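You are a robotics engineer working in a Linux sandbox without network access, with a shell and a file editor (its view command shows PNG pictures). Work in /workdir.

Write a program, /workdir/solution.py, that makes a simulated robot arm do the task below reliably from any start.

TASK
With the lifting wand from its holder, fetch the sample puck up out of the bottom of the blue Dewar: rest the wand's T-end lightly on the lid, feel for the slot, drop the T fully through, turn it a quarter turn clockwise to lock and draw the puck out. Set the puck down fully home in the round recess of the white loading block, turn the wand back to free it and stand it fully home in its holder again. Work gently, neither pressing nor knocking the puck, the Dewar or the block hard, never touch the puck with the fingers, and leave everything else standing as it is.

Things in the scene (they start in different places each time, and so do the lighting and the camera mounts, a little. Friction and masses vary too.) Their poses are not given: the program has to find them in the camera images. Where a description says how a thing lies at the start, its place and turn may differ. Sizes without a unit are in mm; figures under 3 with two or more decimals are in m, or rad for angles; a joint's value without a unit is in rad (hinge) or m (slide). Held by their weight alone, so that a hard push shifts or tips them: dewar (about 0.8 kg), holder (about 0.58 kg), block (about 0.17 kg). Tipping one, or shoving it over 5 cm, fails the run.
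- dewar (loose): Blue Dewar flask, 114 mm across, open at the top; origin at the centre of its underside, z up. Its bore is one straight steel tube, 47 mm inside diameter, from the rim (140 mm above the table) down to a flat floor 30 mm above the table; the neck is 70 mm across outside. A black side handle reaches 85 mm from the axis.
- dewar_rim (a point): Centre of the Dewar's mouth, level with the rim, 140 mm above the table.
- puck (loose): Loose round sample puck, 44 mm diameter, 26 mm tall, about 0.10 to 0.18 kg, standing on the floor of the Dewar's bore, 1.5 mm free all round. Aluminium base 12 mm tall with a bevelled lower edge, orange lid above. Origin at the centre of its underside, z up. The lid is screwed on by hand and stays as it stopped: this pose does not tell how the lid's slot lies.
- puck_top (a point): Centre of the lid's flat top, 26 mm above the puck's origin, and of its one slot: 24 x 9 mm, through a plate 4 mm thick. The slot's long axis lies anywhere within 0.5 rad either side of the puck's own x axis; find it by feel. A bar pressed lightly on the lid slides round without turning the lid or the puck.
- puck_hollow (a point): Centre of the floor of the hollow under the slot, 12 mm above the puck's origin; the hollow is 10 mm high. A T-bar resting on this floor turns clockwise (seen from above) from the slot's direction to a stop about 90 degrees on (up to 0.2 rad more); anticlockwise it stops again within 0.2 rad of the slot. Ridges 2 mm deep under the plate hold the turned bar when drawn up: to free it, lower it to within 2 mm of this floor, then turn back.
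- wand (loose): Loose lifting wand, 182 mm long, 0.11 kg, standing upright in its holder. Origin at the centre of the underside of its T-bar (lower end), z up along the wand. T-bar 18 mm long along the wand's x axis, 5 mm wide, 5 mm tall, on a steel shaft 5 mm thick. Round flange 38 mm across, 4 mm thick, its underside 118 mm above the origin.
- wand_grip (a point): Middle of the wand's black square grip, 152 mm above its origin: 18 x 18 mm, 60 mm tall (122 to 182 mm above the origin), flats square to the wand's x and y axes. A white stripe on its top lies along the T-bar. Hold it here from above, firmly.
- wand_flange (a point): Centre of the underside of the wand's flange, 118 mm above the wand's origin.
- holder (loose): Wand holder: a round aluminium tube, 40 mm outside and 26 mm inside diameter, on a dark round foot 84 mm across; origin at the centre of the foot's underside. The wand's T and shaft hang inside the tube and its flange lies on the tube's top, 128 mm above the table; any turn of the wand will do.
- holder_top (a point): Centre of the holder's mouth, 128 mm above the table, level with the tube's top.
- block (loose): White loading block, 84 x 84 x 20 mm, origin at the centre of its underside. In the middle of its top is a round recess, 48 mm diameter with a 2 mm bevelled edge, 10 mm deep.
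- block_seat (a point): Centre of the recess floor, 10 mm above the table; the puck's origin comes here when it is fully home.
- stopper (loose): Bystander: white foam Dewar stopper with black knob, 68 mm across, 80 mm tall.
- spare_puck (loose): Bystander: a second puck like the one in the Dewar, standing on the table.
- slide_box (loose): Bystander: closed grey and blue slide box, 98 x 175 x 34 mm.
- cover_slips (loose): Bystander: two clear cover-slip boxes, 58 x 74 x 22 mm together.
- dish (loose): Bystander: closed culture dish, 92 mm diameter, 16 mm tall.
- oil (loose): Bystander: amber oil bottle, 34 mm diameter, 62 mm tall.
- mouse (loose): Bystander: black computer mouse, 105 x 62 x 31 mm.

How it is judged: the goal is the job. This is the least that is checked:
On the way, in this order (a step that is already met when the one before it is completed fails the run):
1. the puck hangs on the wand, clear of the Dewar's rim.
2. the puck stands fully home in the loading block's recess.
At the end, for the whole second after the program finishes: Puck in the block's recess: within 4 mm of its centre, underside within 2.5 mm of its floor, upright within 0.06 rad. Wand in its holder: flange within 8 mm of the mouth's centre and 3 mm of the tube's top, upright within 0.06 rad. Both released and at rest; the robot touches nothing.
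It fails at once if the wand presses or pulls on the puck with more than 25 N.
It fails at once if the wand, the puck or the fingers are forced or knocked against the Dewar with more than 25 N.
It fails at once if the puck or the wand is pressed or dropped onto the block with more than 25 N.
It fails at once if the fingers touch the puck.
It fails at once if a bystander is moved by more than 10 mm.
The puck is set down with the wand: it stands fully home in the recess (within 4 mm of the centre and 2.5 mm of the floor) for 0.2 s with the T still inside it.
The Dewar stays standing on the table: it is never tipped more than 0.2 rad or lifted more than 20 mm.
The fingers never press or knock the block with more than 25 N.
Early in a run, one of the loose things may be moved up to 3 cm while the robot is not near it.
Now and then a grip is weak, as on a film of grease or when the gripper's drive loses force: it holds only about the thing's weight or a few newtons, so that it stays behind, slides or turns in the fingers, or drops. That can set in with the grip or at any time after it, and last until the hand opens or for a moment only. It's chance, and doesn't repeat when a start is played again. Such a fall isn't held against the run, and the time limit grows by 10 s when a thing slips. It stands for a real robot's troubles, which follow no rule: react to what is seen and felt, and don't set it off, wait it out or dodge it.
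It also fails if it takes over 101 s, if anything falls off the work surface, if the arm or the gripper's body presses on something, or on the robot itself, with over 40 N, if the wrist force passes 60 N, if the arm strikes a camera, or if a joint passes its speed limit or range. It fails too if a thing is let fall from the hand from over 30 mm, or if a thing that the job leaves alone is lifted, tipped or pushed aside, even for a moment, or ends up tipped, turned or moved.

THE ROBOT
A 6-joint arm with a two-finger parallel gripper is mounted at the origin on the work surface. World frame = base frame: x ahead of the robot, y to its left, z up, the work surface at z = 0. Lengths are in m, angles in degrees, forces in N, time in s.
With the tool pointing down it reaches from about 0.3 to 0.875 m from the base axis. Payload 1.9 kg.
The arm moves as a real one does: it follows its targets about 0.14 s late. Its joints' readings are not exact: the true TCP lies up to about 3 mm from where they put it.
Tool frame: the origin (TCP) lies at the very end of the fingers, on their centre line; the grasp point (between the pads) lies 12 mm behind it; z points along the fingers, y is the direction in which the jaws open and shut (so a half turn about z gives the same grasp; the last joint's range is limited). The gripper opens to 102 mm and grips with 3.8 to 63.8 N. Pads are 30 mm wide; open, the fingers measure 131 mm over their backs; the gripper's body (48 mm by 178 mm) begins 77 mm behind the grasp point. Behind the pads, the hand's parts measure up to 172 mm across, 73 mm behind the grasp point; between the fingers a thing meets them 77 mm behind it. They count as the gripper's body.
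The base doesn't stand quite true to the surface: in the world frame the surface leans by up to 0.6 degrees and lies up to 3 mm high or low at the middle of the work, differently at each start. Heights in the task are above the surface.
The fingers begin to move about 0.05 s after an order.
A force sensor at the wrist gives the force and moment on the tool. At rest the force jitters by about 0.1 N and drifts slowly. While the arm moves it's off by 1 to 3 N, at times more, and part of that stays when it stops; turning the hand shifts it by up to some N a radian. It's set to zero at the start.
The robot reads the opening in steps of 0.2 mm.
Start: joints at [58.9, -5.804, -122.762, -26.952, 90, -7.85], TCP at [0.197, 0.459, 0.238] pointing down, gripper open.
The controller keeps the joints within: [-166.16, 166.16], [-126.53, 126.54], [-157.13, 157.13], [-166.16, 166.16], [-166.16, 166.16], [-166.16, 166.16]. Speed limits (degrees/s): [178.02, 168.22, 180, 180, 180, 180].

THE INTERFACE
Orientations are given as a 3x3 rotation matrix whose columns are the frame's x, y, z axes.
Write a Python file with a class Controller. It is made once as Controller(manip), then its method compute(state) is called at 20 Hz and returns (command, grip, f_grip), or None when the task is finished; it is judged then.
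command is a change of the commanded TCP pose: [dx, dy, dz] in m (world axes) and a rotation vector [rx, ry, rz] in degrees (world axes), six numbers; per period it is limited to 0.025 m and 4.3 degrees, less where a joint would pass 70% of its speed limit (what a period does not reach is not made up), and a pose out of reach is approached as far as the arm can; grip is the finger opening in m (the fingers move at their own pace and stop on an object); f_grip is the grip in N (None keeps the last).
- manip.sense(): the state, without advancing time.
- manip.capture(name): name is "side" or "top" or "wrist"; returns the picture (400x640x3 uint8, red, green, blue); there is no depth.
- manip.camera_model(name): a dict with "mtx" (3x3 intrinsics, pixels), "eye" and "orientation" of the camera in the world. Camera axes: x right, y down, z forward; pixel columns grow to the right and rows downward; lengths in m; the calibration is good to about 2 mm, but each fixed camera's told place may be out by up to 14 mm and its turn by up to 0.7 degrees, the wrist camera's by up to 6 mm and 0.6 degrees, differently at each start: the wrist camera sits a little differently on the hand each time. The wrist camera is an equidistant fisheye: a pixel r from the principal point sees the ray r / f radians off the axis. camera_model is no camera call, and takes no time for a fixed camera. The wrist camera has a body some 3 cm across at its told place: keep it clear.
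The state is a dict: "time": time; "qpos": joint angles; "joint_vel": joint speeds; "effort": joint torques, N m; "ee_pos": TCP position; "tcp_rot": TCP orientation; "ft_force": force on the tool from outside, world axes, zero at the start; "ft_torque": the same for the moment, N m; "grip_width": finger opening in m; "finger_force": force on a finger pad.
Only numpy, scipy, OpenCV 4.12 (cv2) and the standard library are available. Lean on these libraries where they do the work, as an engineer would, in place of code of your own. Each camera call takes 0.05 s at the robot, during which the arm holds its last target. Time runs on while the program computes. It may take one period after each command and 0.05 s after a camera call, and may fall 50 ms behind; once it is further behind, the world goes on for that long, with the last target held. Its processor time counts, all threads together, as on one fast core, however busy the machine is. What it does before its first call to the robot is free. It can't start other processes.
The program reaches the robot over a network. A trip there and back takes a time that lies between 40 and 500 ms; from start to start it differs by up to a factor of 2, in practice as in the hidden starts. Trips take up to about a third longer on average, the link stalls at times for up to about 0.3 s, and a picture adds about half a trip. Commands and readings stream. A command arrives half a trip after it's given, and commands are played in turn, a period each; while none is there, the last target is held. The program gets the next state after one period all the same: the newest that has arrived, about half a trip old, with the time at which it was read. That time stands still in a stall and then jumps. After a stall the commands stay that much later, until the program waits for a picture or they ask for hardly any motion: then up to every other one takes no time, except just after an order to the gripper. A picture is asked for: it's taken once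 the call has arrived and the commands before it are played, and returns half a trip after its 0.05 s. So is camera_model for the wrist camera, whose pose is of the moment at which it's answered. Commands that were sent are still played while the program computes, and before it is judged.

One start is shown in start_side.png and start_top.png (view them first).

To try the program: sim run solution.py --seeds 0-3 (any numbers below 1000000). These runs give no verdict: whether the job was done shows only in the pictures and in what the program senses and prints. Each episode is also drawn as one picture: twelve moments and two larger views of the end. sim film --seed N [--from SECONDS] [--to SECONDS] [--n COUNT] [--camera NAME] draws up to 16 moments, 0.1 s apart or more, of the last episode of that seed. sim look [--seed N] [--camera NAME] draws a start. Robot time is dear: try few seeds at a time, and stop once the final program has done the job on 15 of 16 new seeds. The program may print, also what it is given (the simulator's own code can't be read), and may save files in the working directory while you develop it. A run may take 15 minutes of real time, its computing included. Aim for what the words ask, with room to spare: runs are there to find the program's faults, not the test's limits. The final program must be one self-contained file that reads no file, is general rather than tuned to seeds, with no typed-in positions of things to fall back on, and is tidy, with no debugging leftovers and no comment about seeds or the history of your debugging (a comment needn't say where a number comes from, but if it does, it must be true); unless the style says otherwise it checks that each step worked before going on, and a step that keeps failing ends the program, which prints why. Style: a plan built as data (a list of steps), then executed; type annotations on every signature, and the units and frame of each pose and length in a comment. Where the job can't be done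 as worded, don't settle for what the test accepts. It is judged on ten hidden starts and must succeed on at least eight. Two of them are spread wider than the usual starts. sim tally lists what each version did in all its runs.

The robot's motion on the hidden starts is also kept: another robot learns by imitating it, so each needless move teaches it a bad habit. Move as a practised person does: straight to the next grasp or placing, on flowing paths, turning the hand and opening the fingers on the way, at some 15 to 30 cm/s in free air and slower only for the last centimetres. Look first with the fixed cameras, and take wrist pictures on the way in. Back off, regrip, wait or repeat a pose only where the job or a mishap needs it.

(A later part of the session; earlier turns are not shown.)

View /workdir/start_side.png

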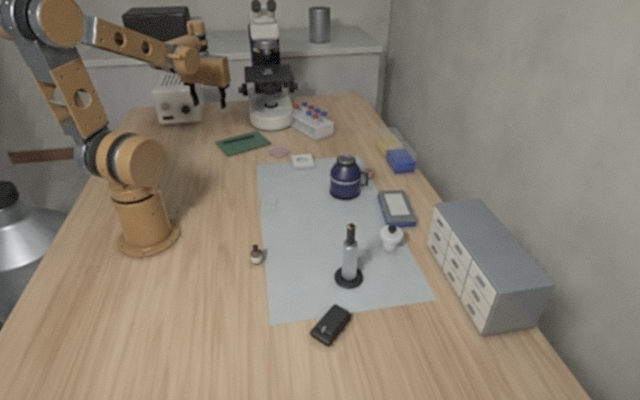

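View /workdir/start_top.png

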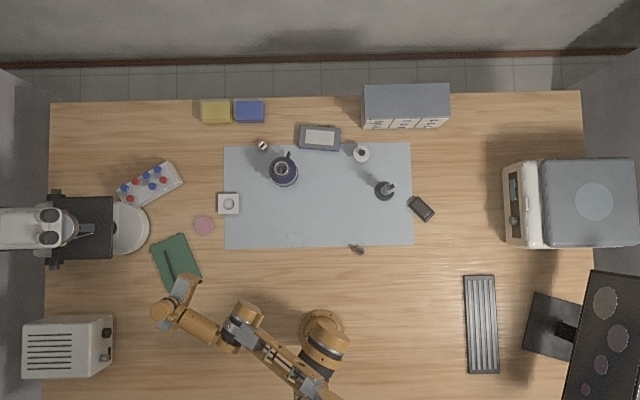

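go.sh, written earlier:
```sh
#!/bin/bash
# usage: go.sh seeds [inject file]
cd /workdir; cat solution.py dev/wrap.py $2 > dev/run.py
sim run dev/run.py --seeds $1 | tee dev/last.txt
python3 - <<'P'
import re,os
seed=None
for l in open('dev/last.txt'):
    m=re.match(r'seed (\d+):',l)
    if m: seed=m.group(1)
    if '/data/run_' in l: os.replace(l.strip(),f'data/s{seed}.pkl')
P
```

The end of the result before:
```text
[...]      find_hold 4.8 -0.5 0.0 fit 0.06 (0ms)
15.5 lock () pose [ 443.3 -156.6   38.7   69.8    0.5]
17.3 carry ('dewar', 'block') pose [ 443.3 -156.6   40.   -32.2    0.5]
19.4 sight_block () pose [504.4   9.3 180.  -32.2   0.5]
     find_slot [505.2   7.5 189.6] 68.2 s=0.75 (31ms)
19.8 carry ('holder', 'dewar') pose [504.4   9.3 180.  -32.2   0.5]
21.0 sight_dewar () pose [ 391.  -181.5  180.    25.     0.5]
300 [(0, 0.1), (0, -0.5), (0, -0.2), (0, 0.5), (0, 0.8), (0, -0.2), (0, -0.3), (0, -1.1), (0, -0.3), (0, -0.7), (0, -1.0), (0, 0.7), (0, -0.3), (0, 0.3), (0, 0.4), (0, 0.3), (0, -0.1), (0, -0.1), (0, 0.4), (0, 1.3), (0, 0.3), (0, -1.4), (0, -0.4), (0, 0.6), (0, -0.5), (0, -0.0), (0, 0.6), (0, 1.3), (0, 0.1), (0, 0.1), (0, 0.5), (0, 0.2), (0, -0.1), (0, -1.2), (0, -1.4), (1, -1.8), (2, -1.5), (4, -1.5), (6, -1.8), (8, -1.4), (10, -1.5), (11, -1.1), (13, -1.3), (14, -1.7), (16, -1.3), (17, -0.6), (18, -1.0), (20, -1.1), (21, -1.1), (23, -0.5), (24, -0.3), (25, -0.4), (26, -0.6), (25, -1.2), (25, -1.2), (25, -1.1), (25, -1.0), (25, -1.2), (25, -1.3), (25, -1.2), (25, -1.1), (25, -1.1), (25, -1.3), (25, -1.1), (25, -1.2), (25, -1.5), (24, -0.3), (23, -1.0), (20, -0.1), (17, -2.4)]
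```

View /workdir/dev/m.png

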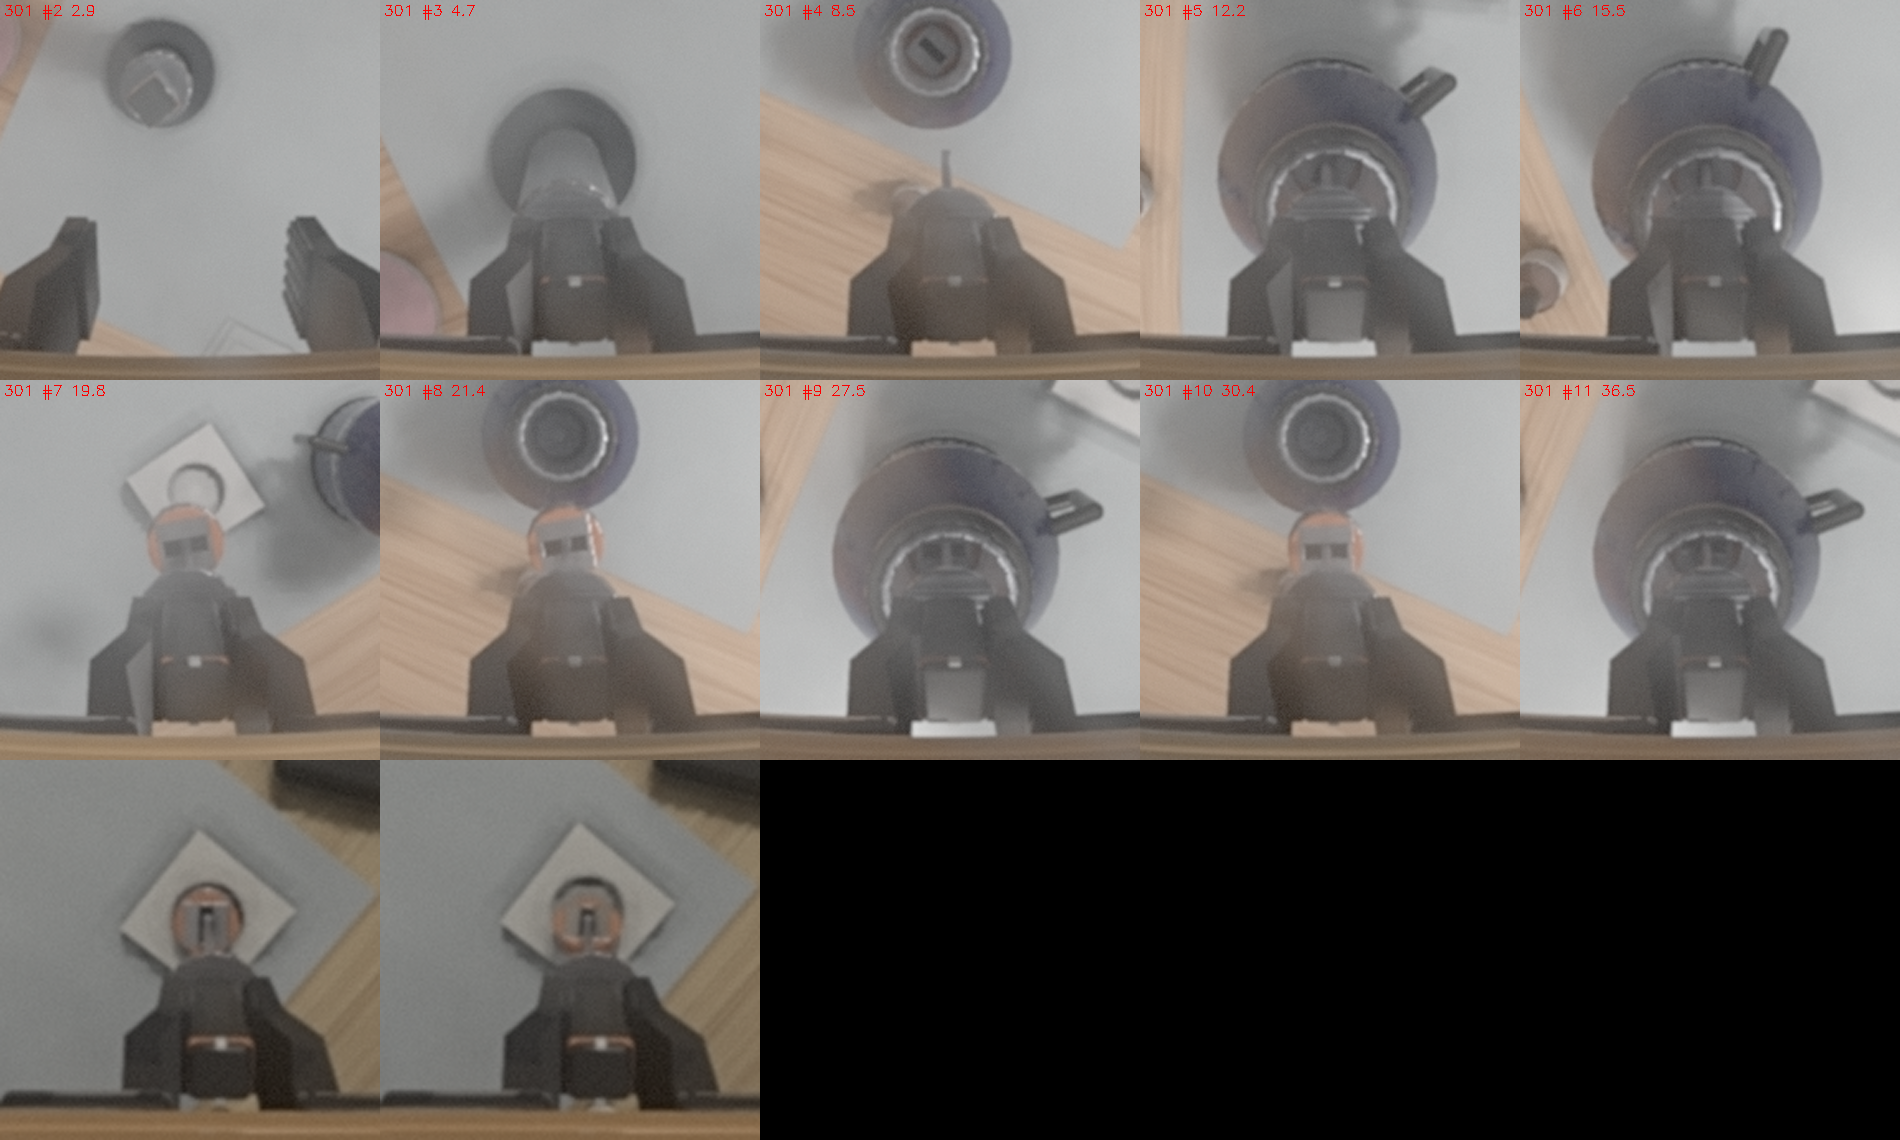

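```bash
cd /workdir && cat > dev/u8.py <<'E'
from t5 import *
def orange2(view,centre):
    red, green, blue = (view.sample(grid(centre, 24, 0.001), layer) for layer in cv2.split(view.colour))
    r,y=red-green,green-blue
    return [round(float(np.mean((r>a)&(r>b*y)&(y>.04))),3) for a,b in((.14,1.3),(.16,1.5))]
def edge(view,lid,yaw):
    out=np.arange(.010,.034,.00025); P=lid+out[:,None,None]*heading(yaw)+np.linspace(-.004,.004,5)[:,None]*heading(yaw+90)
    red,green,_=cv2.split(view.colour); r=(view.sample(P,red)-view.sample(P,green)).mean(axis=1); f=r[:-12]-r[12:]
    return '%.1f(%.2f)'%(out[f.argmax()+6]*1e3,f.max())
for s in '3 5 6 7 8 9 10 201 202 204 205 213 221 300 301'.split():
    d=load(s); L=d['log']; o=[]; V={k:(v,st) for k,v,st in views(s)}
    for k,(v,st) in V.items():
        if d['pics'][k][0]!='wrist' or st['grip_width']>.022: continue
        A=st['tcp_rot']; w=replace(v,eye=st['ee_pos']+A@v.eye,axes=A@v.axes); yaw=bearing(A[:,0])
        hs=[c for c in d['calls'] if c[0] in('find_hold','find_lean') and c[1]<=k]; h=Hold(*hs[-1][6]); tip=st['ee_pos']+A@h.tip()
        if tip[2]>.16:
            sl=find_slot(w,tip+.009*UP,.024,yaw+np.arange(0,120,7.5)); o.append('#%d %.2f %s'%(k,sl.score,orange2(w,sl.place if sl.score>.7 else tip+.009*UP)))
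        c=[c for c in d['calls'] if c[0]=='find_slot' and c[1]==k and c[5][0][2]<.045]
        if c and tip[2]<.03: o.append('EDGE '+edge(w,c[0][6][0],yaw))
    print(s,' | '.join(o))
E
python3 dev/u8.py
```

```text
3 #3 0.59 [0.0, 0.0] | #8 0.95 [0.17, 0.148] | EDGE 20.5(0.19) | #10 0.56 [0.0, 0.0]
5 #3 0.61 [0.0, 0.0] | #6 0.95 [0.17, 0.15] | EDGE 20.5(0.21) | #8 0.70 [0.0, 0.0]
6 #3 0.71 [0.019, 0.015] | #6 0.97 [0.167, 0.13] | EDGE 21.0(0.17) | #8 0.65 [0.0, 0.0]
7 #3 0.71 [0.028, 0.016] | #6 0.95 [0.157, 0.132] | EDGE 20.3(0.19) | #8 0.62 [0.0, 0.0]
8 #3 0.50 [0.0, 0.0] | #6 0.96 [0.133, 0.114] | EDGE 20.5(0.22) | #9 0.47 [0.0, 0.0]
9 #3 0.54 [0.0, 0.0] | #6 0.92 [0.2, 0.177] | EDGE 20.8(0.17) | #9 0.46 [0.0, 0.0]
10 #3 0.54 [0.0, 0.0] | #6 0.97 [0.187, 0.165] | EDGE 21.5(0.20) | #10 0.70 [0.015, 0.006]
201 #4 0.54 [0.0, 0.0] | #7 0.95 [0.165, 0.137] | EDGE 21.3(0.18) | #9 0.54 [0.0, 0.0]
202 #4 0.46 [0.0, 0.0] | #7 0.97 [0.152, 0.135] | EDGE 20.3(0.22) | #9 0.46 [0.0, 0.0]
204 #4 0.65 [0.0, 0.0] | #7 0.96 [0.177, 0.157] | EDGE 21.5(0.19) | #9 0.66 [0.0, 0.0]
205 #4 0.66 [0.0, 0.0] | #7 0.96 [0.185, 0.164] | EDGE 20.5(0.21) | #9 0.66 [0.0, 0.0]
213 #4 0.62 [0.0, 0.0] | #7 0.96 [0.143, 0.125] | EDGE 20.5(0.20) | EDGE 11.5(0.03) | #10 0.55 [0.0, 0.0]
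Traceback (most recent call last):
  File "/workdir/dev/u8.py", line 15, in <module>
    hs=[c for c in d['calls'] if c[0] in('find_hold','find_lean') and c[1]<=k]; h=Hold(*hs[-1][6]); tip=st['ee_pos']+A@h.tip()
                                                                                        ~~^^^^
IndexError: list index out of range
```

```bash
cd /workdir && sed -i "s/^for s in '3 5.*/for s in '221 300 301'.split():/; s/if d\['pics'\]\[k\]\[0\]!='wrist' or/if k<4 or d['pics'][k][0]!='wrist' or/; s/ and c\[1\]<=k\]; h=Hold(\*hs\[-1\]\[6\])/ and c[1]<=k]; h=Hold(*hs[-1][6]) if hs else Hold()/" dev/u8.py; python3 dev/u8.py
```

```text
221 #7 0.59 [0.0, 0.0] | #11 0.86 [0.146, 0.127] | EDGE 20.5(0.19) | #13 0.65 [0.0, 0.0]
300 #4 0.50 [0.0, 0.0] | #7 0.92 [0.162, 0.113] | EDGE 22.3(0.17) | EDGE 19.3(0.15) | EDGE 20.3(0.16) | #11 0.67 [0.0, 0.0]
301 #4 0.39 [0.0, 0.0] | #7 0.75 [0.125, 0.098] | #8 0.85 [0.168, 0.133] | #10 0.83 [0.18, 0.139] | #12 0.83 [0.167, 0.13]
```

```bash
cd /workdir && python3 - <<'E'
import sys; sys.path.insert(0,'dev')
from ed import Ed
e=Ed()
e.rep('''    return (red - green > 0.24) & (green - blue > 0.1)
''','''    return (red - green > np.maximum(0.14, 1.3 * (green - blue))) & (green - blue > 0.04)


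def lid_shift(view: View, lid: Array, yaw: float) -> float:
    """How far along the heading `yaw` the orange lid's edge is from where a lid at `lid` has it."""
    shifts, gap = np.arange(-0.011, 0.013, 0.00025), 12
    across = np.linspace(-0.004, 0.004, 5)[:, None] * heading(yaw + 90)
    points = lid + (LID_EDGE + shifts)[:, None, None] * heading(yaw) + across
    red, green, _ = (view.sample(points, layer).mean(axis=1) for layer in cv2.split(view.colour))
    redness = red - green
    return float(shifts[np.argmax(redness[:-gap] - redness[gap:]) + gap // 2])
''')
e.rep('PUCK_ORANGE = 0.02 ','PUCK_ORANGE = 0.06 ')
e.rep('BAR_LENGTH = 0.018\n','LID_EDGE = 0.0208  # radius at which the lid\'s orange is seen to end\nBAR_LENGTH = 0.018\n')
e.rep('from collections import Counter, deque','from collections import Counter')
e.rep('''        self.recent: deque[float] = deque(maxlen=12)  # the latest vertical force readings, N
''','')
e.rep('''        self.recent.append(float(state["ft_force"][2]))
''','')
e.rep('''        self.nudge = 0.0''','''        self.seated_lid = np.zeros(3)  # centre of the top of the puck standing in the block
        self.nudge = 0.0''')
e.rep('''        if slot.score > 0.8:
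            self.slot = slot
''','''        if slot.score > 0.6 and not self.nudge:  # after a catch the bar hides the slot
            self.slot = slot
        lid = at_height(self.slot.place, lid[2])
        self.seated_lid = lid + lid_shift(view, lid, self.pose[3]) * heading(self.pose[3])
''')
e.between('        """Raise the T-bar through the slot','    def sight_holder(','''        """Raise the T-bar through the slot; if it feels heavy, see whether the puck has come along."""
        floor, free, raised = self.tip()[2], [self.load()], []
        while self.tip()[2] < floor + 0.018:
            self.pose[2] += 0.03 * PERIOD
            yield from self.tick()
            (free if self.tip()[2] < floor + 0.004 else raised).append(self.load())
        if self.unsure or np.mean(raised[-6:]) < np.median(free[-6:]) - 0.4:
            view = yield from self.look()
            if abs(lid_shift(view, self.seated_lid, self.pose[3])) > 0.003:
                # An end of the bar has caught: go straight back down and shift along the slot.
                self.slot = self.slot._replace(place=self.pose[:3].copy())
                self.puck_offset = at_height(self.places["block"] - self.slot.place, 0.0)
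                self.nudge, self.unsure = -self.nudge or -0.004, True
                raise Setback("the puck still hangs on the wand")

''')
e.save()
E
awk 'length>104 {print NR": "$0}' solution.py
sed -i 's/find_lean find_bar_end/find_lean lid_shift find_bar_end/' dev/wrap.py
cat dev/inj.py > dev/i4.py; cat >> dev/i4.py <<'E'

CASES={(480,-280):('x',0,'front'),(548,-40):('x',0,'rear'),(444,-180):('x',0,'look'),(428,56):('x',0,'look')}
def spoof(s,st):
    k=_case(s)[2]
    if s._step=='unlock' and not _S.get('b'):
        _S['b']=1; _S['n0']=1
        if k in('look','rear'): s.unsure=True
    if s._step=='seat_puck' and k in('front','rear') and not _S.get('w'):
        _S['w']=1; f=s.turn_bar
        def g(place,yaw):
            s.turn_bar=f; return f(place+{'front':.0075,'rear':-.0045}[k]*heading(yaw),yaw)
        s.turn_bar=g
    return st
E
dev/go.sh 213,221,300,301 dev/i4.py | grep -v drawn; python3 dev/txt.py 213 221 300 301 | cut -c1-100 | grep -E "==|lid_shift|draw_free|unlock"; python3 dev/ends.py 213 221 300 301
```

View /workdir/dev/m.png

```text
seed 213: ran (40.72 s, 0.53 s of it while the program computed)
  peaks (forces smoothed over 0.04 s; joint_speed as a share of its limit): {'wrist_N': 6.23, 'joint_speed': 0.44}
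  printed:
    CASE ('x', 0, 'front')
    38.5 s, confirm the puck's place: the block's recess is empty
    38.8 s, confirm the puck's place: the block's recess is empty
    39.0 s, confirm the puck's place: the block's recess is empty
    Stopping: could not confirm the puck's place, because the block's recess is empty.
    /workdir/data/run_1799217966419319_-1575697.pkl
seed 221: ran (39.38 s, 0.53 s of it while the program computed)
  peaks (forces smoothed over 0.04 s; joint_speed as a share of its limit): {'wrist_N': 6.4, 'joint_speed': 0.46}
  printed:
    CASE ('x', 0, 'look')
    Done at 37.8 s.
    /workdir/data/run_1799217966554661_-1847444.pkl
seed 300: ran (45.86 s, 0.57 s of it while the program computed)
  peaks (forces smoothed over 0.04 s; joint_speed as a share of its limit): {'wrist_N': 6.61, 'joint_speed': 0.42}
  printed:
    CASE ('x', 0, 'rear')
    26.4 s, draw the wand free: the puck still hangs on the wand
    30.7 s, draw the wand free: the puck still hangs on the wand
    Done at 44.3 s.
    /workdir/data/run_1799217966293173_-1574982.pkl
seed 301: ran (36.63 s, 0.55 s of it while the program computed)
  peaks (forces smoothed over 0.04 s; joint_speed as a share of its limit): {'wrist_N': 7.01, 'joint_speed': 0.4}
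  printed:
    CASE ('x', 0, 'look')
    Done at 35.0 s.
    /workdir/data/run_1799217966297712_-1849231.pkl
4 run
== 213
     lid_shift -0.0002499999999999898 (0ms)
26.4 unlock () pose [ 612.2  178.5   21.3 -132.9   -0.2]
28.1 draw_free () pose [617.8 172.8  23.  -40.3  -0.2]
     lid_shift 0.0010000000000000113 (2ms)
== 221
     lid_shift -0.0007499999999999903 (4ms)
24.8 unlock () pose [ 565.3 -239.9   14.6 -125.    -0.2]
26.4 draw_free () pose [ 566.1 -238.8   16.1  -39.8   -0.2]
     lid_shift -0.00049999999999999 (4ms)
== 300
     lid_shift 0.0012500000000000115 (4ms)
23.4 unlock () pose [ 437.1 -313.6   19.8 -150.    -0.2]
25.2 draw_free () pose [ 435.2 -309.9   21.1  -54.1   -0.2]
     lid_shift -0.003999999999999993 (0ms)
     lid_shift 0.0007500000000000111 (4ms)
29.4 unlock () pose [ 435.2 -309.9   20.   -54.1   -0.2]
29.6 draw_free () pose [ 432.9 -306.7   21.3  -54.1   -0.2]
     lid_shift -0.006499999999999995 (0ms)
     lid_shift 0.0035000000000000135 (4ms)
33.7 unlock () pose [ 432.9 -306.7   20.   -54.1   -0.2]
33.9 draw_free () pose [ 435.2 -309.9   21.3  -54.1   -0.2]
     lid_shift -0.0002499999999999898 (0ms)
== 301
     lid_shift 0.0005000000000000109 (0ms)
23.8 unlock () pose [504.5  -5.3  17.3 -31.5   0.5]
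25.6 draw_free () pose [505.1  -6.2  18.5  68.3   0.5]
     lid_shift -0.0002499999999999898 (8ms)
```

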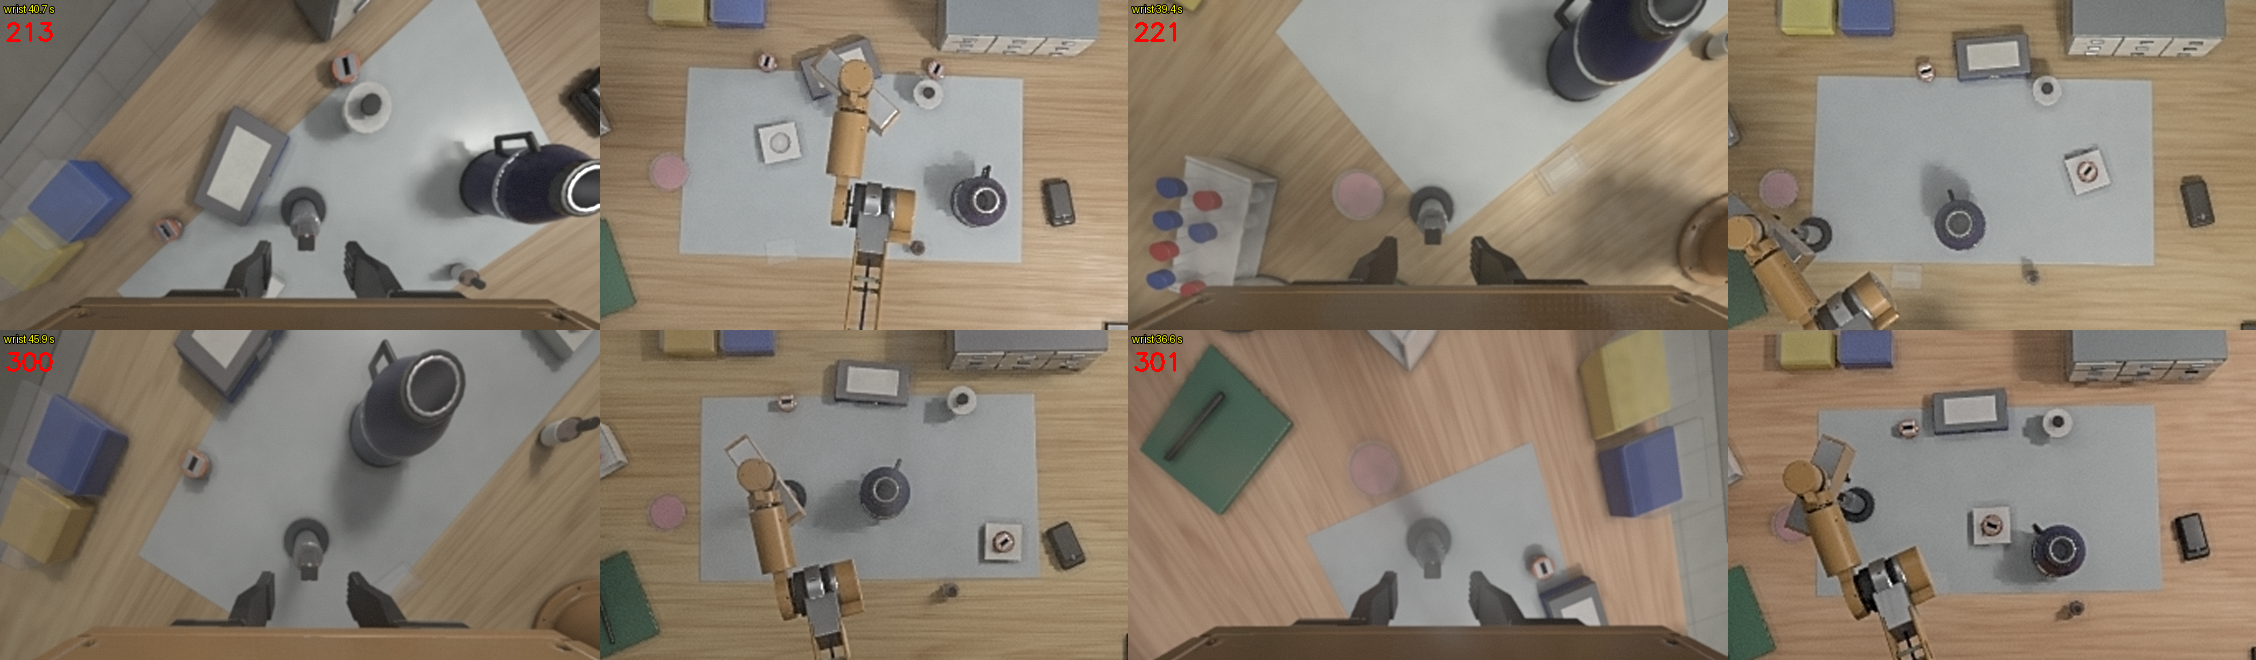

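```bash
cd /workdir && cat > dev/u9.py <<'E'
from t5 import *
for s in '213 221 300 301'.split():
    d=load(s)
    for c in d['calls']:
        if c[0]!='lid_shift': continue
        v=View.of(d['pics'][c[1]][1],c[4],c[2],c[3],True); lid,yaw=c[5]
        out=np.arange(.004,.030,.001); P=lid+out[:,None,None]*heading(yaw)+np.linspace(-.004,.004,5)[:,None]*heading(yaw+90)
        r,g,_=(v.sample(P,l).mean(axis=1) for l in cv2.split(v.colour)); r=r-g
        print(s,'%3.0f'%(d['pics'][c[1]][2]['ee_pos'][2]*1e3),'%4.0f'%yaw,' '.join('%2d'%(x*100) for x in r))
print('            ',' '.join('%2d'%x for x in range(4,30)))
E
python3 dev/u9.py
```

```text
213 163 -133  0  0  0  0  0  0  0  1  3  7 12 20 27 31 31 28 22 14  8  5  3  3  3  3  2  2
213 190  -40  6  9 13 17 22 28 32 34 35 36 37 37 37 36 35 33 30 25 17 10  6  2  0  0  0  0
221 165 -125  0  0  0  0  0  0  1  2  4  8 14 22 29 31 30 26 19 13  8  5  3  3  4  3  3  3
221 192  -40  2  2  3  3  3  3  4  7 11 18 25 29 30 29 26 22 16 10  6  3  2  1  1  1  1  1
300 162 -150  2  2  2  2  2  2  2  3  5  8 14 20 26 29 29 28 25 21 15  9  5  3  2  2  2  2
300 188  -54  3  3  4  4  5  7 10 15 21 26 28 27 23 17 12  8  6  5  5  4  4  3  3  3  3  2
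300 162  -54  2  2  2  2  2  2  3  3  4  6  8 12 18 24 28 28 26 21 14  9  6  4  4  4  3  3
300 188  -54  5  5  5  5  8 11 16 20 21 19 15 11  7  4  3  2  2  3  3  3  3  2  2  2  1  1
300 162  -54  2  2  2  2  3  2  2  2  3  3  4  5  7 11 15 21 27 30 28 24 19 13  8  6  5  4
300 188  -54  2  2  2  2  3  3  4  5  7  9 13 18 24 28 28 26 22 16 11  7  5  4  4  3  3  3
301 163  -31  2  1  1  1  1  1  2  2  3  6  9 14 17 20 20 19 17 13  9  6  4  3  2  2  2  2
301 193   68  1  1  1  1  2  2  3  5  7 11 14 17 19 18 17 15 11  8  5  3  2  2  1  1  1  1
              4  5  6  7  8  9 10 11 12 13 14 15 16 17 18 19 20 21 22 23 24 25 26 27 28 29
```

```bash
cd /workdir && python3 - <<'E'
import sys; sys.path.insert(0,'dev')
from ed import Ed
e=Ed()
e.between('def lid_shift(','def find_block(','''def lid_rim(view: View, lid: Array, yaw: float) -> tuple[float, float]:
    """The orange rim of a lid expected at `lid`, on the side towards the heading `yaw`.

    Returns how far its outer edge is shifted that way, and its width.
    """
    radii = np.arange(0.004, 0.032, 0.00025)
    across = np.linspace(-0.004, 0.004, 5)[:, None] * heading(yaw + 90)
    points = lid + radii[:, None, None] * heading(yaw) + across
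    red, green, _ = (view.sample(points, layer).mean(axis=1) for layer in cv2.split(view.colour))
    redness = red - green
    rim = radii[redness >= (redness.max() + redness.min()) / 2]
    return float(rim[-1] - LID_EDGE), float(rim[-1] - rim[0])


''')
e.rep("lid + lid_shift(view, lid, self.pose[3]) * heading","lid + lid_rim(view, lid, self.pose[3])[0] * heading")
e.between('            view = yield from self.look()\n            if abs(lid_shift','    def sight_holder(','''            shift, width = lid_rim((yield from self.look()), self.seated_lid, self.pose[3])
            # Caught by the bar's front end, the puck shows its side; by the rear end, it swings back.
            front, rear = width > 0.011, shift < -0.0025
            if front or rear:
                self.slot = self.slot._replace(place=self.pose[:3].copy())
                self.puck_offset = at_height(self.places["block"] - self.slot.place, 0.0)
                self.nudge, self.unsure = -0.004 if front else 0.004, True
                raise Setback("the puck still hangs on the wand")

''')
e.save()
E
awk 'length>104 {print NR": "$0}' solution.py; sed -i 's/lid_shift/lid_rim/' dev/wrap.py
dev/go.sh 213,300 dev/i4.py | grep -v drawn; python3 dev/txt.py 213 300 | cut -c1-100 | grep -E "==|lid_rim|draw_free|unlock"
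```

```text
seed 213: ran (43.77 s, 0.52 s of it while the program computed)
  peaks (forces smoothed over 0.04 s; joint_speed as a share of its limit): {'wrist_N': 6.65, 'joint_speed': 0.44}
  printed:
    CASE ('x', 0, 'front')
    29.4 s, draw the wand free: the puck still hangs on the wand
    Done at 42.1 s.
    /workdir/data/run_1799218046345091_-1575697.pkl
seed 300: ran (41.96 s, 0.5 s of it while the program computed)
  peaks (forces smoothed over 0.04 s; joint_speed as a share of its limit): {'wrist_N': 8.19, 'joint_speed': 0.42}
  printed:
    CASE ('x', 0, 'rear')
    26.7 s, draw the wand free: the puck still hangs on the wand
    Done at 40.4 s.
    /workdir/data/run_1799218046326491_-1574982.pkl
2 run
== 213
     lid_rim (-4.9999999999984085e-05, 0.0062500000000000056) (0ms)
26.4 unlock () pose [ 612.2  178.5   21.3 -132.9   -0.2]
28.1 draw_free () pose [617.8 172.8  23.  -40.3  -0.2]
     lid_rim (0.0009500000000000168, 0.014500000000000013) (3ms)
     lid_rim (-0.0030499999999999867, 0.0072500000000000064) (0ms)
32.6 unlock () pose [617.8 172.8  21.2 -40.3  -0.2]
32.8 draw_free () pose [614.8 175.4  22.8 -40.3  -0.2]
     lid_rim (-0.0002999999999999843, 0.0072500000000000064) (0ms)
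== 300
     lid_rim (0.0014500000000000172, 0.007750000000000007) (0ms)
23.7 unlock () pose [ 436.9 -313.9   19.  -147.4   -0.1]
25.5 draw_free () pose [ 435.4 -310.    20.2  -49.6   -0.1]
     lid_rim (-0.003549999999999987, 0.0062500000000000056) (2ms)
     lid_rim (0.0009500000000000168, 0.006000000000000005) (0ms)
29.7 unlock () pose [ 435.4 -310.    19.2  -49.6   -0.1]
29.9 draw_free () pose [ 438.  -313.    20.4  -49.6   -0.1]
     lid_rim (0.00020000000000001614, 0.006500000000000006) (0ms)
```

```bash
cd /workdir && md5sum solution.py; sim run solution.py --seeds 400-403 | grep -v drawn;  sim run solution.py --seeds 404-407 | grep -v drawn; python3 dev/ends.py 400 401 402 403 404 405 406 407
```

View /workdir/dev/m.png

```text
0459c35b2fb63eee884cbc990d205e10  solution.py
seed 400: ran (39.23 s, 0.48 s of it while the program computed)
  peaks (forces smoothed over 0.04 s; joint_speed as a share of its limit): {'wrist_N': 7.73, 'joint_speed': 0.4}
  printed:
    Done at 37.6 s.
seed 401: ran (38.28 s, 0.47 s of it while the program computed)
  peaks (forces smoothed over 0.04 s; joint_speed as a share of its limit): {'wrist_N': 5.7, 'joint_speed': 0.4}
  printed:
    Done at 36.7 s.
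seed 402: ran (42.53 s, 0.48 s of it while the program computed)
  peaks (forces smoothed over 0.04 s; joint_speed as a share of its limit): {'wrist_N': 8.51, 'joint_speed': 0.4}
  printed:
    7.0 s: the grip has lost force
    Done at 41.0 s.
seed 403: ran (39.88 s, 0.49 s of it while the program computed)
  peaks (forces smoothed over 0.04 s; joint_speed as a share of its limit): {'wrist_N': 7.91, 'joint_speed': 0.4}
  printed:
    Done at 38.3 s.
4 run
seed 404: ran (37.78 s, 0.48 s of it while the program computed)
  peaks (forces smoothed over 0.04 s; joint_speed as a share of its limit): {'wrist_N': 6.52, 'joint_speed': 0.4}
  printed:
    Done at 36.3 s.
seed 405: ran (41.02 s, 0.47 s of it while the program computed)
  peaks (forces smoothed over 0.04 s; joint_speed as a share of its limit): {'wrist_N': 6.1, 'joint_speed': 0.4}
  printed:
    Done at 39.5 s.
seed 406: ran (36.46 s, 0.47 s of it while the program computed)
  peaks (forces smoothed over 0.04 s; joint_speed as a share of its limit): {'wrist_N': 7.49, 'joint_speed': 0.4}
  printed:
    Done at 34.9 s.
seed 407: ran (41.68 s, 0.47 s of it while the program computed)
  peaks (forces smoothed over 0.04 s; joint_speed as a share of its limit): {'wrist_N': 7.49, 'joint_speed': 0.4}
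  printed:
    6.4 s: the grip has lost force
    8.1 s: the grip has lost force
    Done at 40.2 s.
4 run
```

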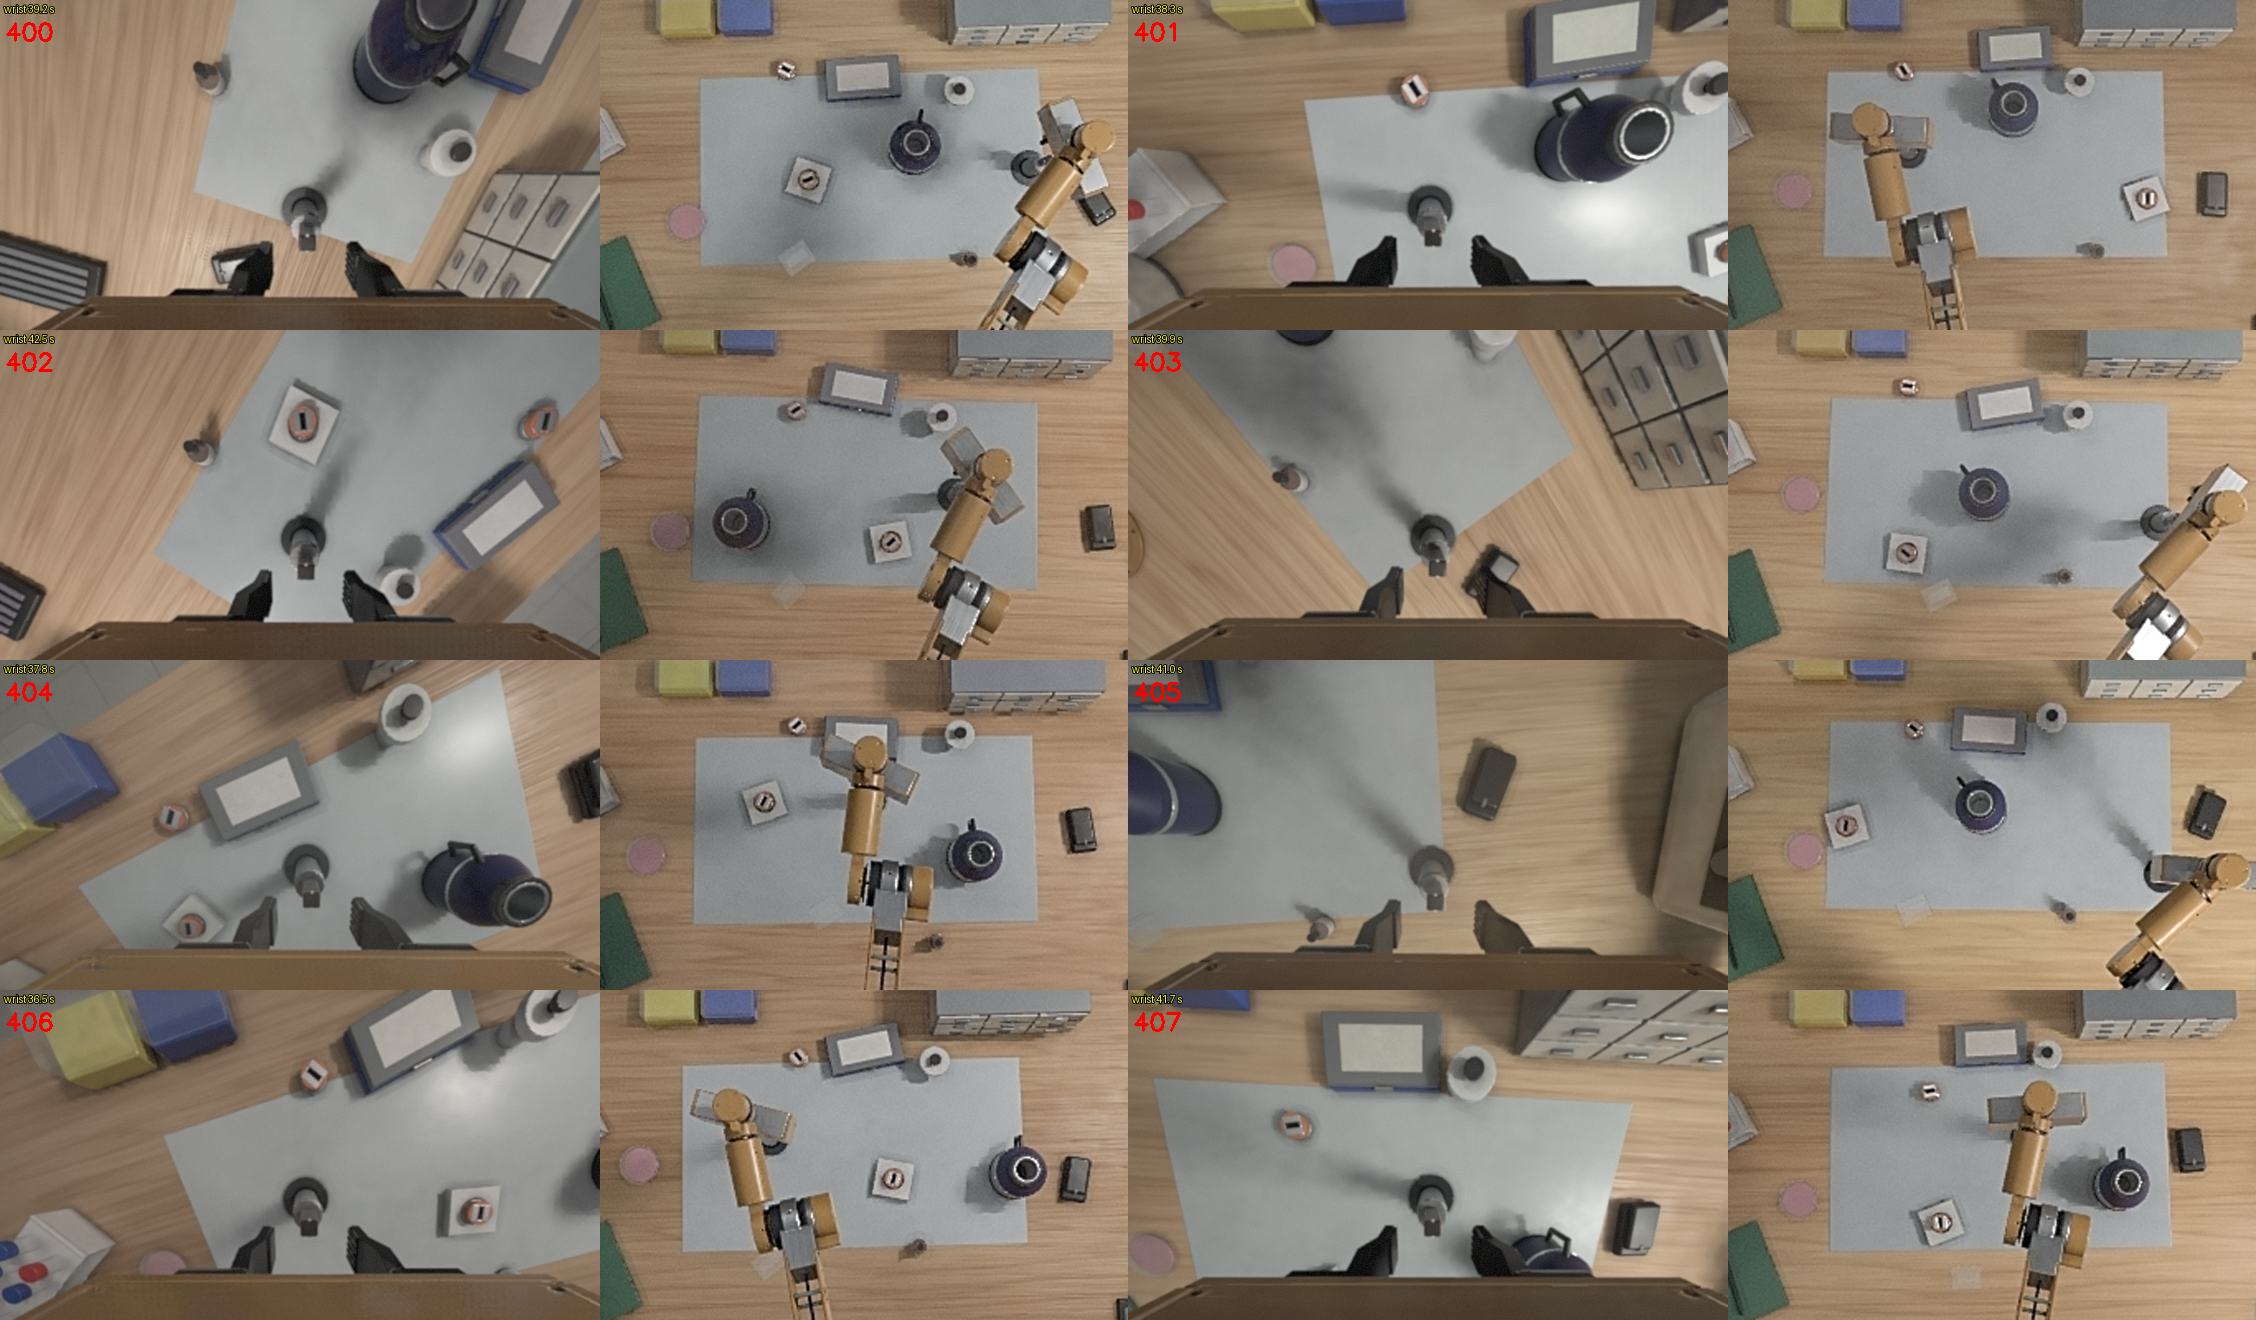

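```bash
cd /workdir && sim run solution.py --seeds 408-411 | grep -v drawn;  sim run solution.py --seeds 412-415 | grep -v drawn; python3 dev/ends.py 408 409 410 411 412 413 414 415
```

View /workdir/dev/m.png

```text
seed 408: ran (38.7 s, 0.49 s of it while the program computed)
  peaks (forces smoothed over 0.04 s; joint_speed as a share of its limit): {'wrist_N': 6.71, 'joint_speed': 0.4}
  printed:
    Done at 37.1 s.
seed 409: ran (38.67 s, 0.5 s of it while the program computed)
  peaks (forces smoothed over 0.04 s; joint_speed as a share of its limit): {'wrist_N': 6.96, 'joint_speed': 0.4}
  printed:
    6.2 s: the grip has lost force
    Done at 37.1 s.
seed 410: ran (37.77 s, 0.47 s of it while the program computed)
  peaks (forces smoothed over 0.04 s; joint_speed as a share of its limit): {'wrist_N': 5.52, 'joint_speed': 0.42}
  printed:
    Done at 36.3 s.
seed 411: ran (37.77 s, 0.47 s of it while the program computed)
  peaks (forces smoothed over 0.04 s; joint_speed as a share of its limit): {'wrist_N': 7.92, 'joint_speed': 0.42}
  printed:
    Done at 36.2 s.
4 run
seed 412: ran (39.54 s, 0.48 s of it while the program computed)
  peaks (forces smoothed over 0.04 s; joint_speed as a share of its limit): {'wrist_N': 5.76, 'joint_speed': 0.4}
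  printed:
    Done at 38.0 s.
seed 413: ran (42.26 s, 0.51 s of it while the program computed)
  peaks (forces smoothed over 0.04 s; joint_speed as a share of its limit): {'wrist_N': 6.77, 'joint_speed': 0.4}
  printed:
    7.2 s: the grip has lost force
    Done at 40.7 s.
seed 414: ran (40.48 s, 0.49 s of it while the program computed)
  peaks (forces smoothed over 0.04 s; joint_speed as a share of its limit): {'wrist_N': 7.69, 'joint_speed': 0.4}
  printed:
    Done at 38.9 s.
seed 415: ran (37.95 s, 0.56 s of it while the program computed)
  peaks (forces smoothed over 0.04 s; joint_speed as a share of its limit): {'wrist_N': 7.29, 'joint_speed': 0.4}
  printed:
    7.0 s: the grip has lost force
    7.9 s: the wand has slipped in the fingers
    Done at 36.4 s.
4 run
```

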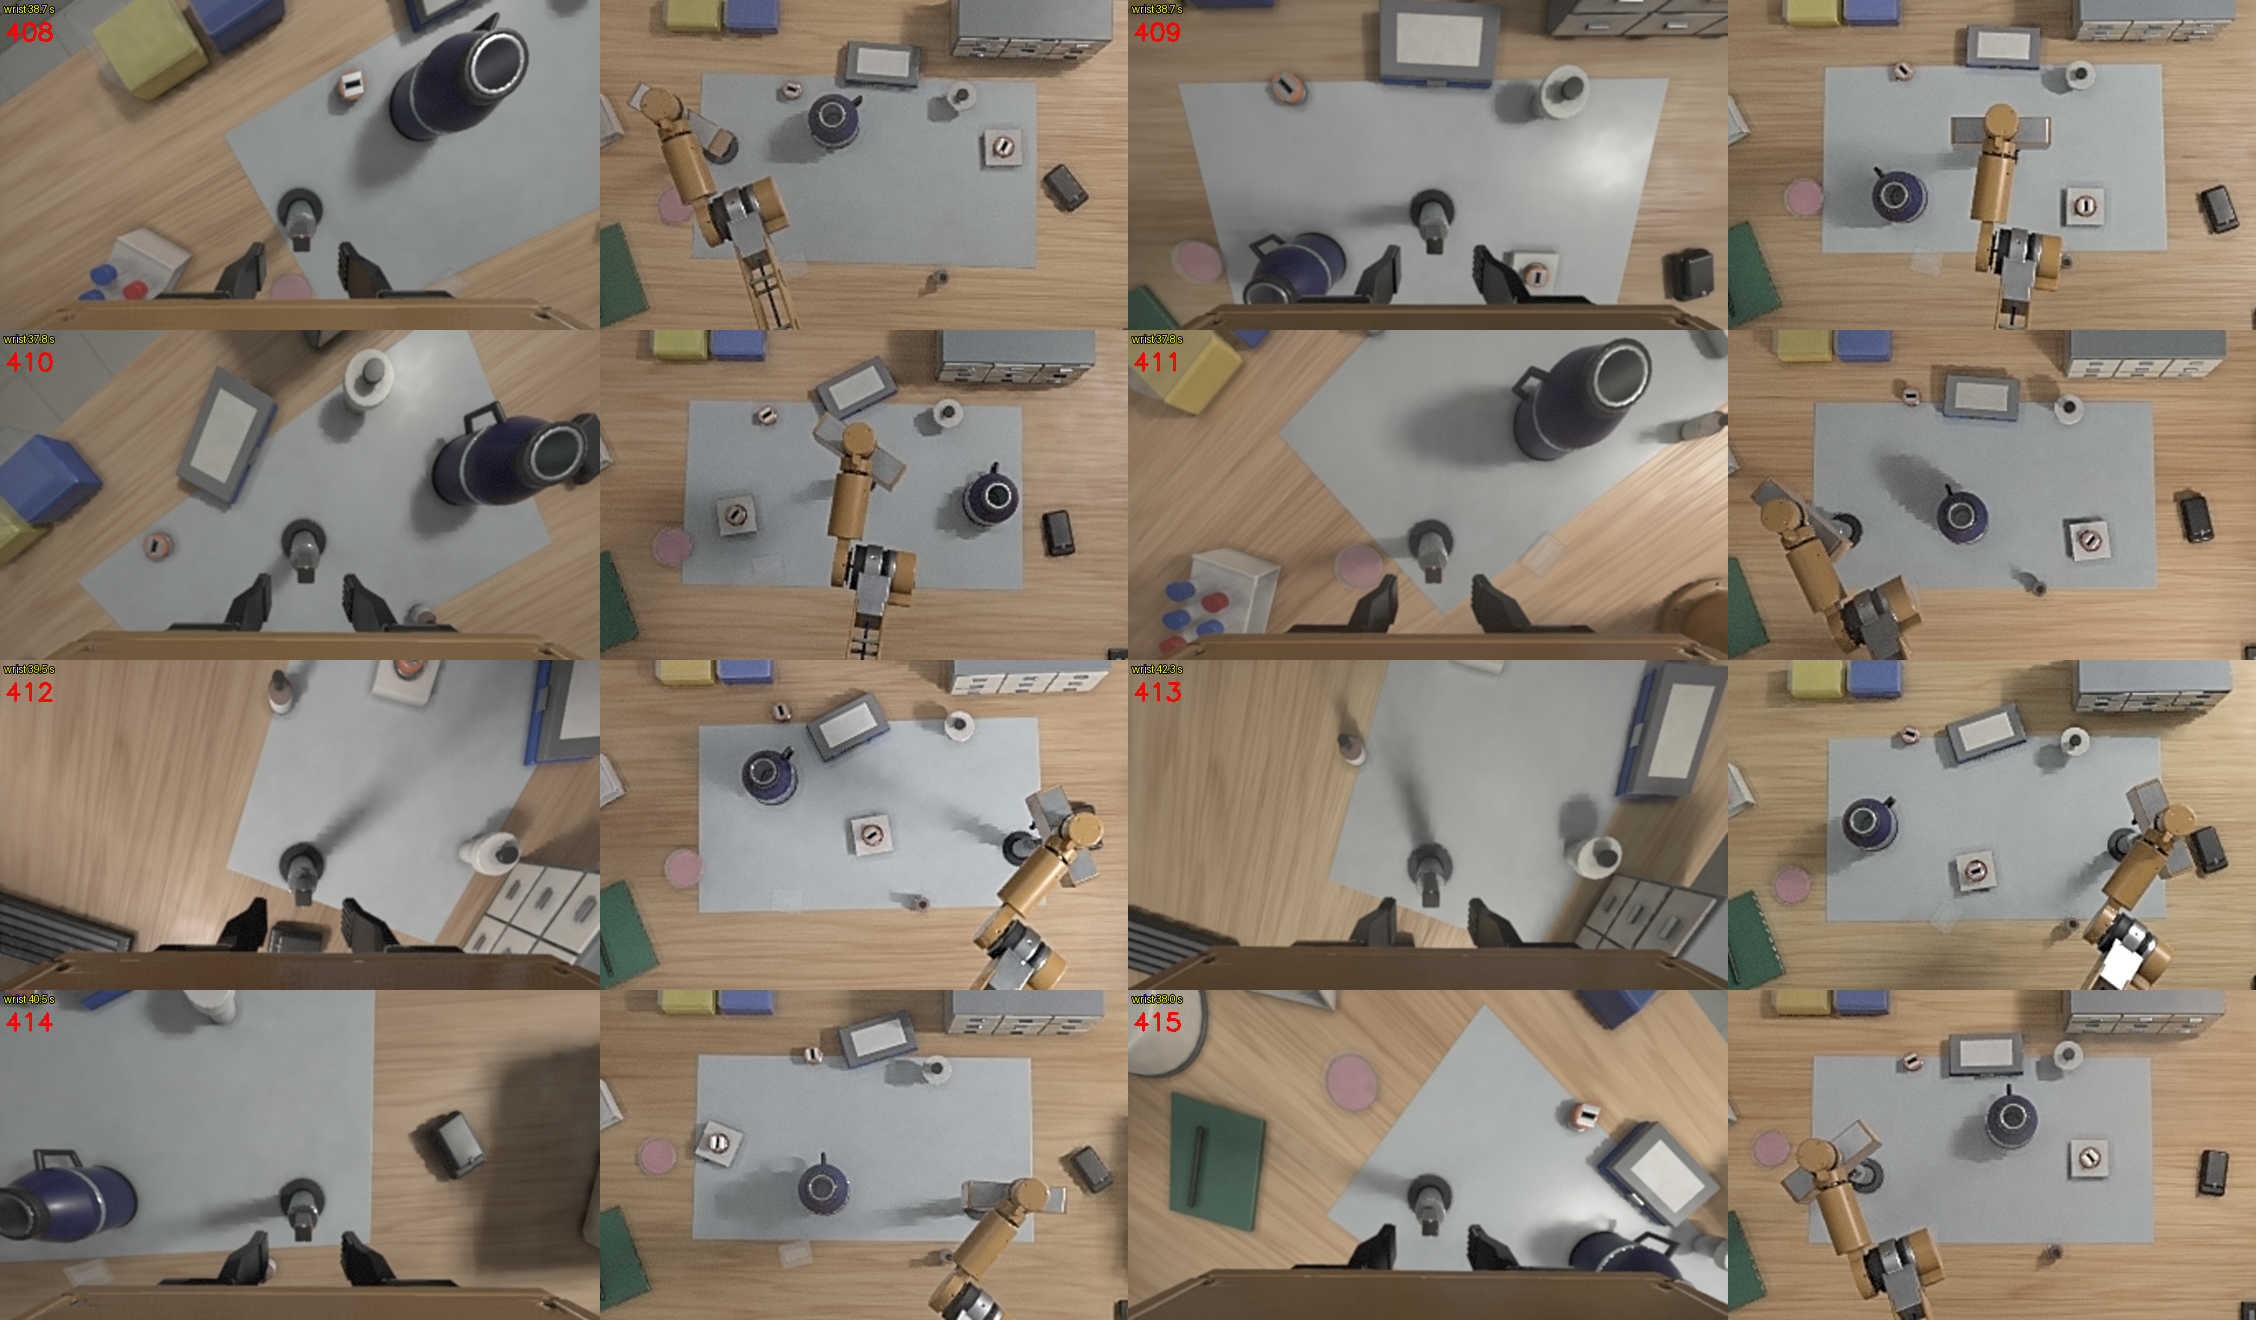

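```bash
cd /workdir && sim tally | tail -18; md5sum solution.py; grep -nE "seed|open\(|pickle|debug|TODO" solution.py; grep -n "^import\|^from" solution.py; wc -l solution.py
```

```text
versions 1-15: 46 runs
version 16, dev/run.py: 4 runs, on seeds 201-202,204,213; peak wrist force 7 N, highest fall 2 mm, largest shift of a thing to be left alone 0 mm
version 17, dev/run.py: 2 runs, on seeds 204,213; peak wrist force 7 N, highest fall 101 mm, largest shift of a thing to be left alone 0 mm
version 18, dev/run.py: 3 runs, on seeds 201-202,213; peak wrist force 7 N, highest fall 2 mm, largest shift of a thing to be left alone 0 mm
version 19, dev/run.py: 1 runs, on seeds 213; peak wrist force 7 N, highest fall 2 mm, largest shift of a thing to be left alone 0 mm
version 20, solution.py: 8 runs, on seeds 220-227; peak wrist force 9 N, highest fall 2 mm, largest shift of a thing to be left alone 0 mm
version 21, dev/run.py: 1 runs, on seeds 221; peak wrist force 6 N, highest fall 1 mm, largest shift of a thing to be left alone 0 mm
version 22, dev/run.py: 2 runs, on seeds 213,221; peak wrist force 7 N, highest fall 2 mm, largest shift of a thing to be left alone 0 mm
version 23, solution.py: 8 runs, on seeds 300-307; peak wrist force 8 N, highest fall 2 mm, largest shift of a thing to be left alone 0 mm
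version 24, dev/run.py: 2 runs, on seeds 300-301; peak wrist force 7 N, highest fall 2 mm, largest shift of a thing to be left alone 0 mm
version 25, dev/run.py: 4 runs, on seeds 213,221,300-301; peak wrist force 7 N, highest fall 96 mm, largest shift of a thing to be left alone 0 mm
version 26, dev/run.py: 2 runs, on seeds 213,300; peak wrist force 8 N, highest fall 2 mm, largest shift of a thing to be left alone 0 mm
version 27, solution.py as it stands: 16 runs, on seeds 400-415; peak wrist force 8 N, highest fall 2 mm, largest shift of a thing to be left alone 0 mm
0459c35b2fb63eee884cbc990d205e10  solution.py
9:from collections import Counter
10:from dataclasses import dataclass, replace
11:from typing import Any, Callable, Generator, NamedTuple, Optional, Sequence
13:import cv2
14:import numpy as np
15:from scipy.ndimage import map_coordinates
16:from scipy.optimize import least_squares
17:from scipy.spatial.transform import Rotation
1189 solution.py
```

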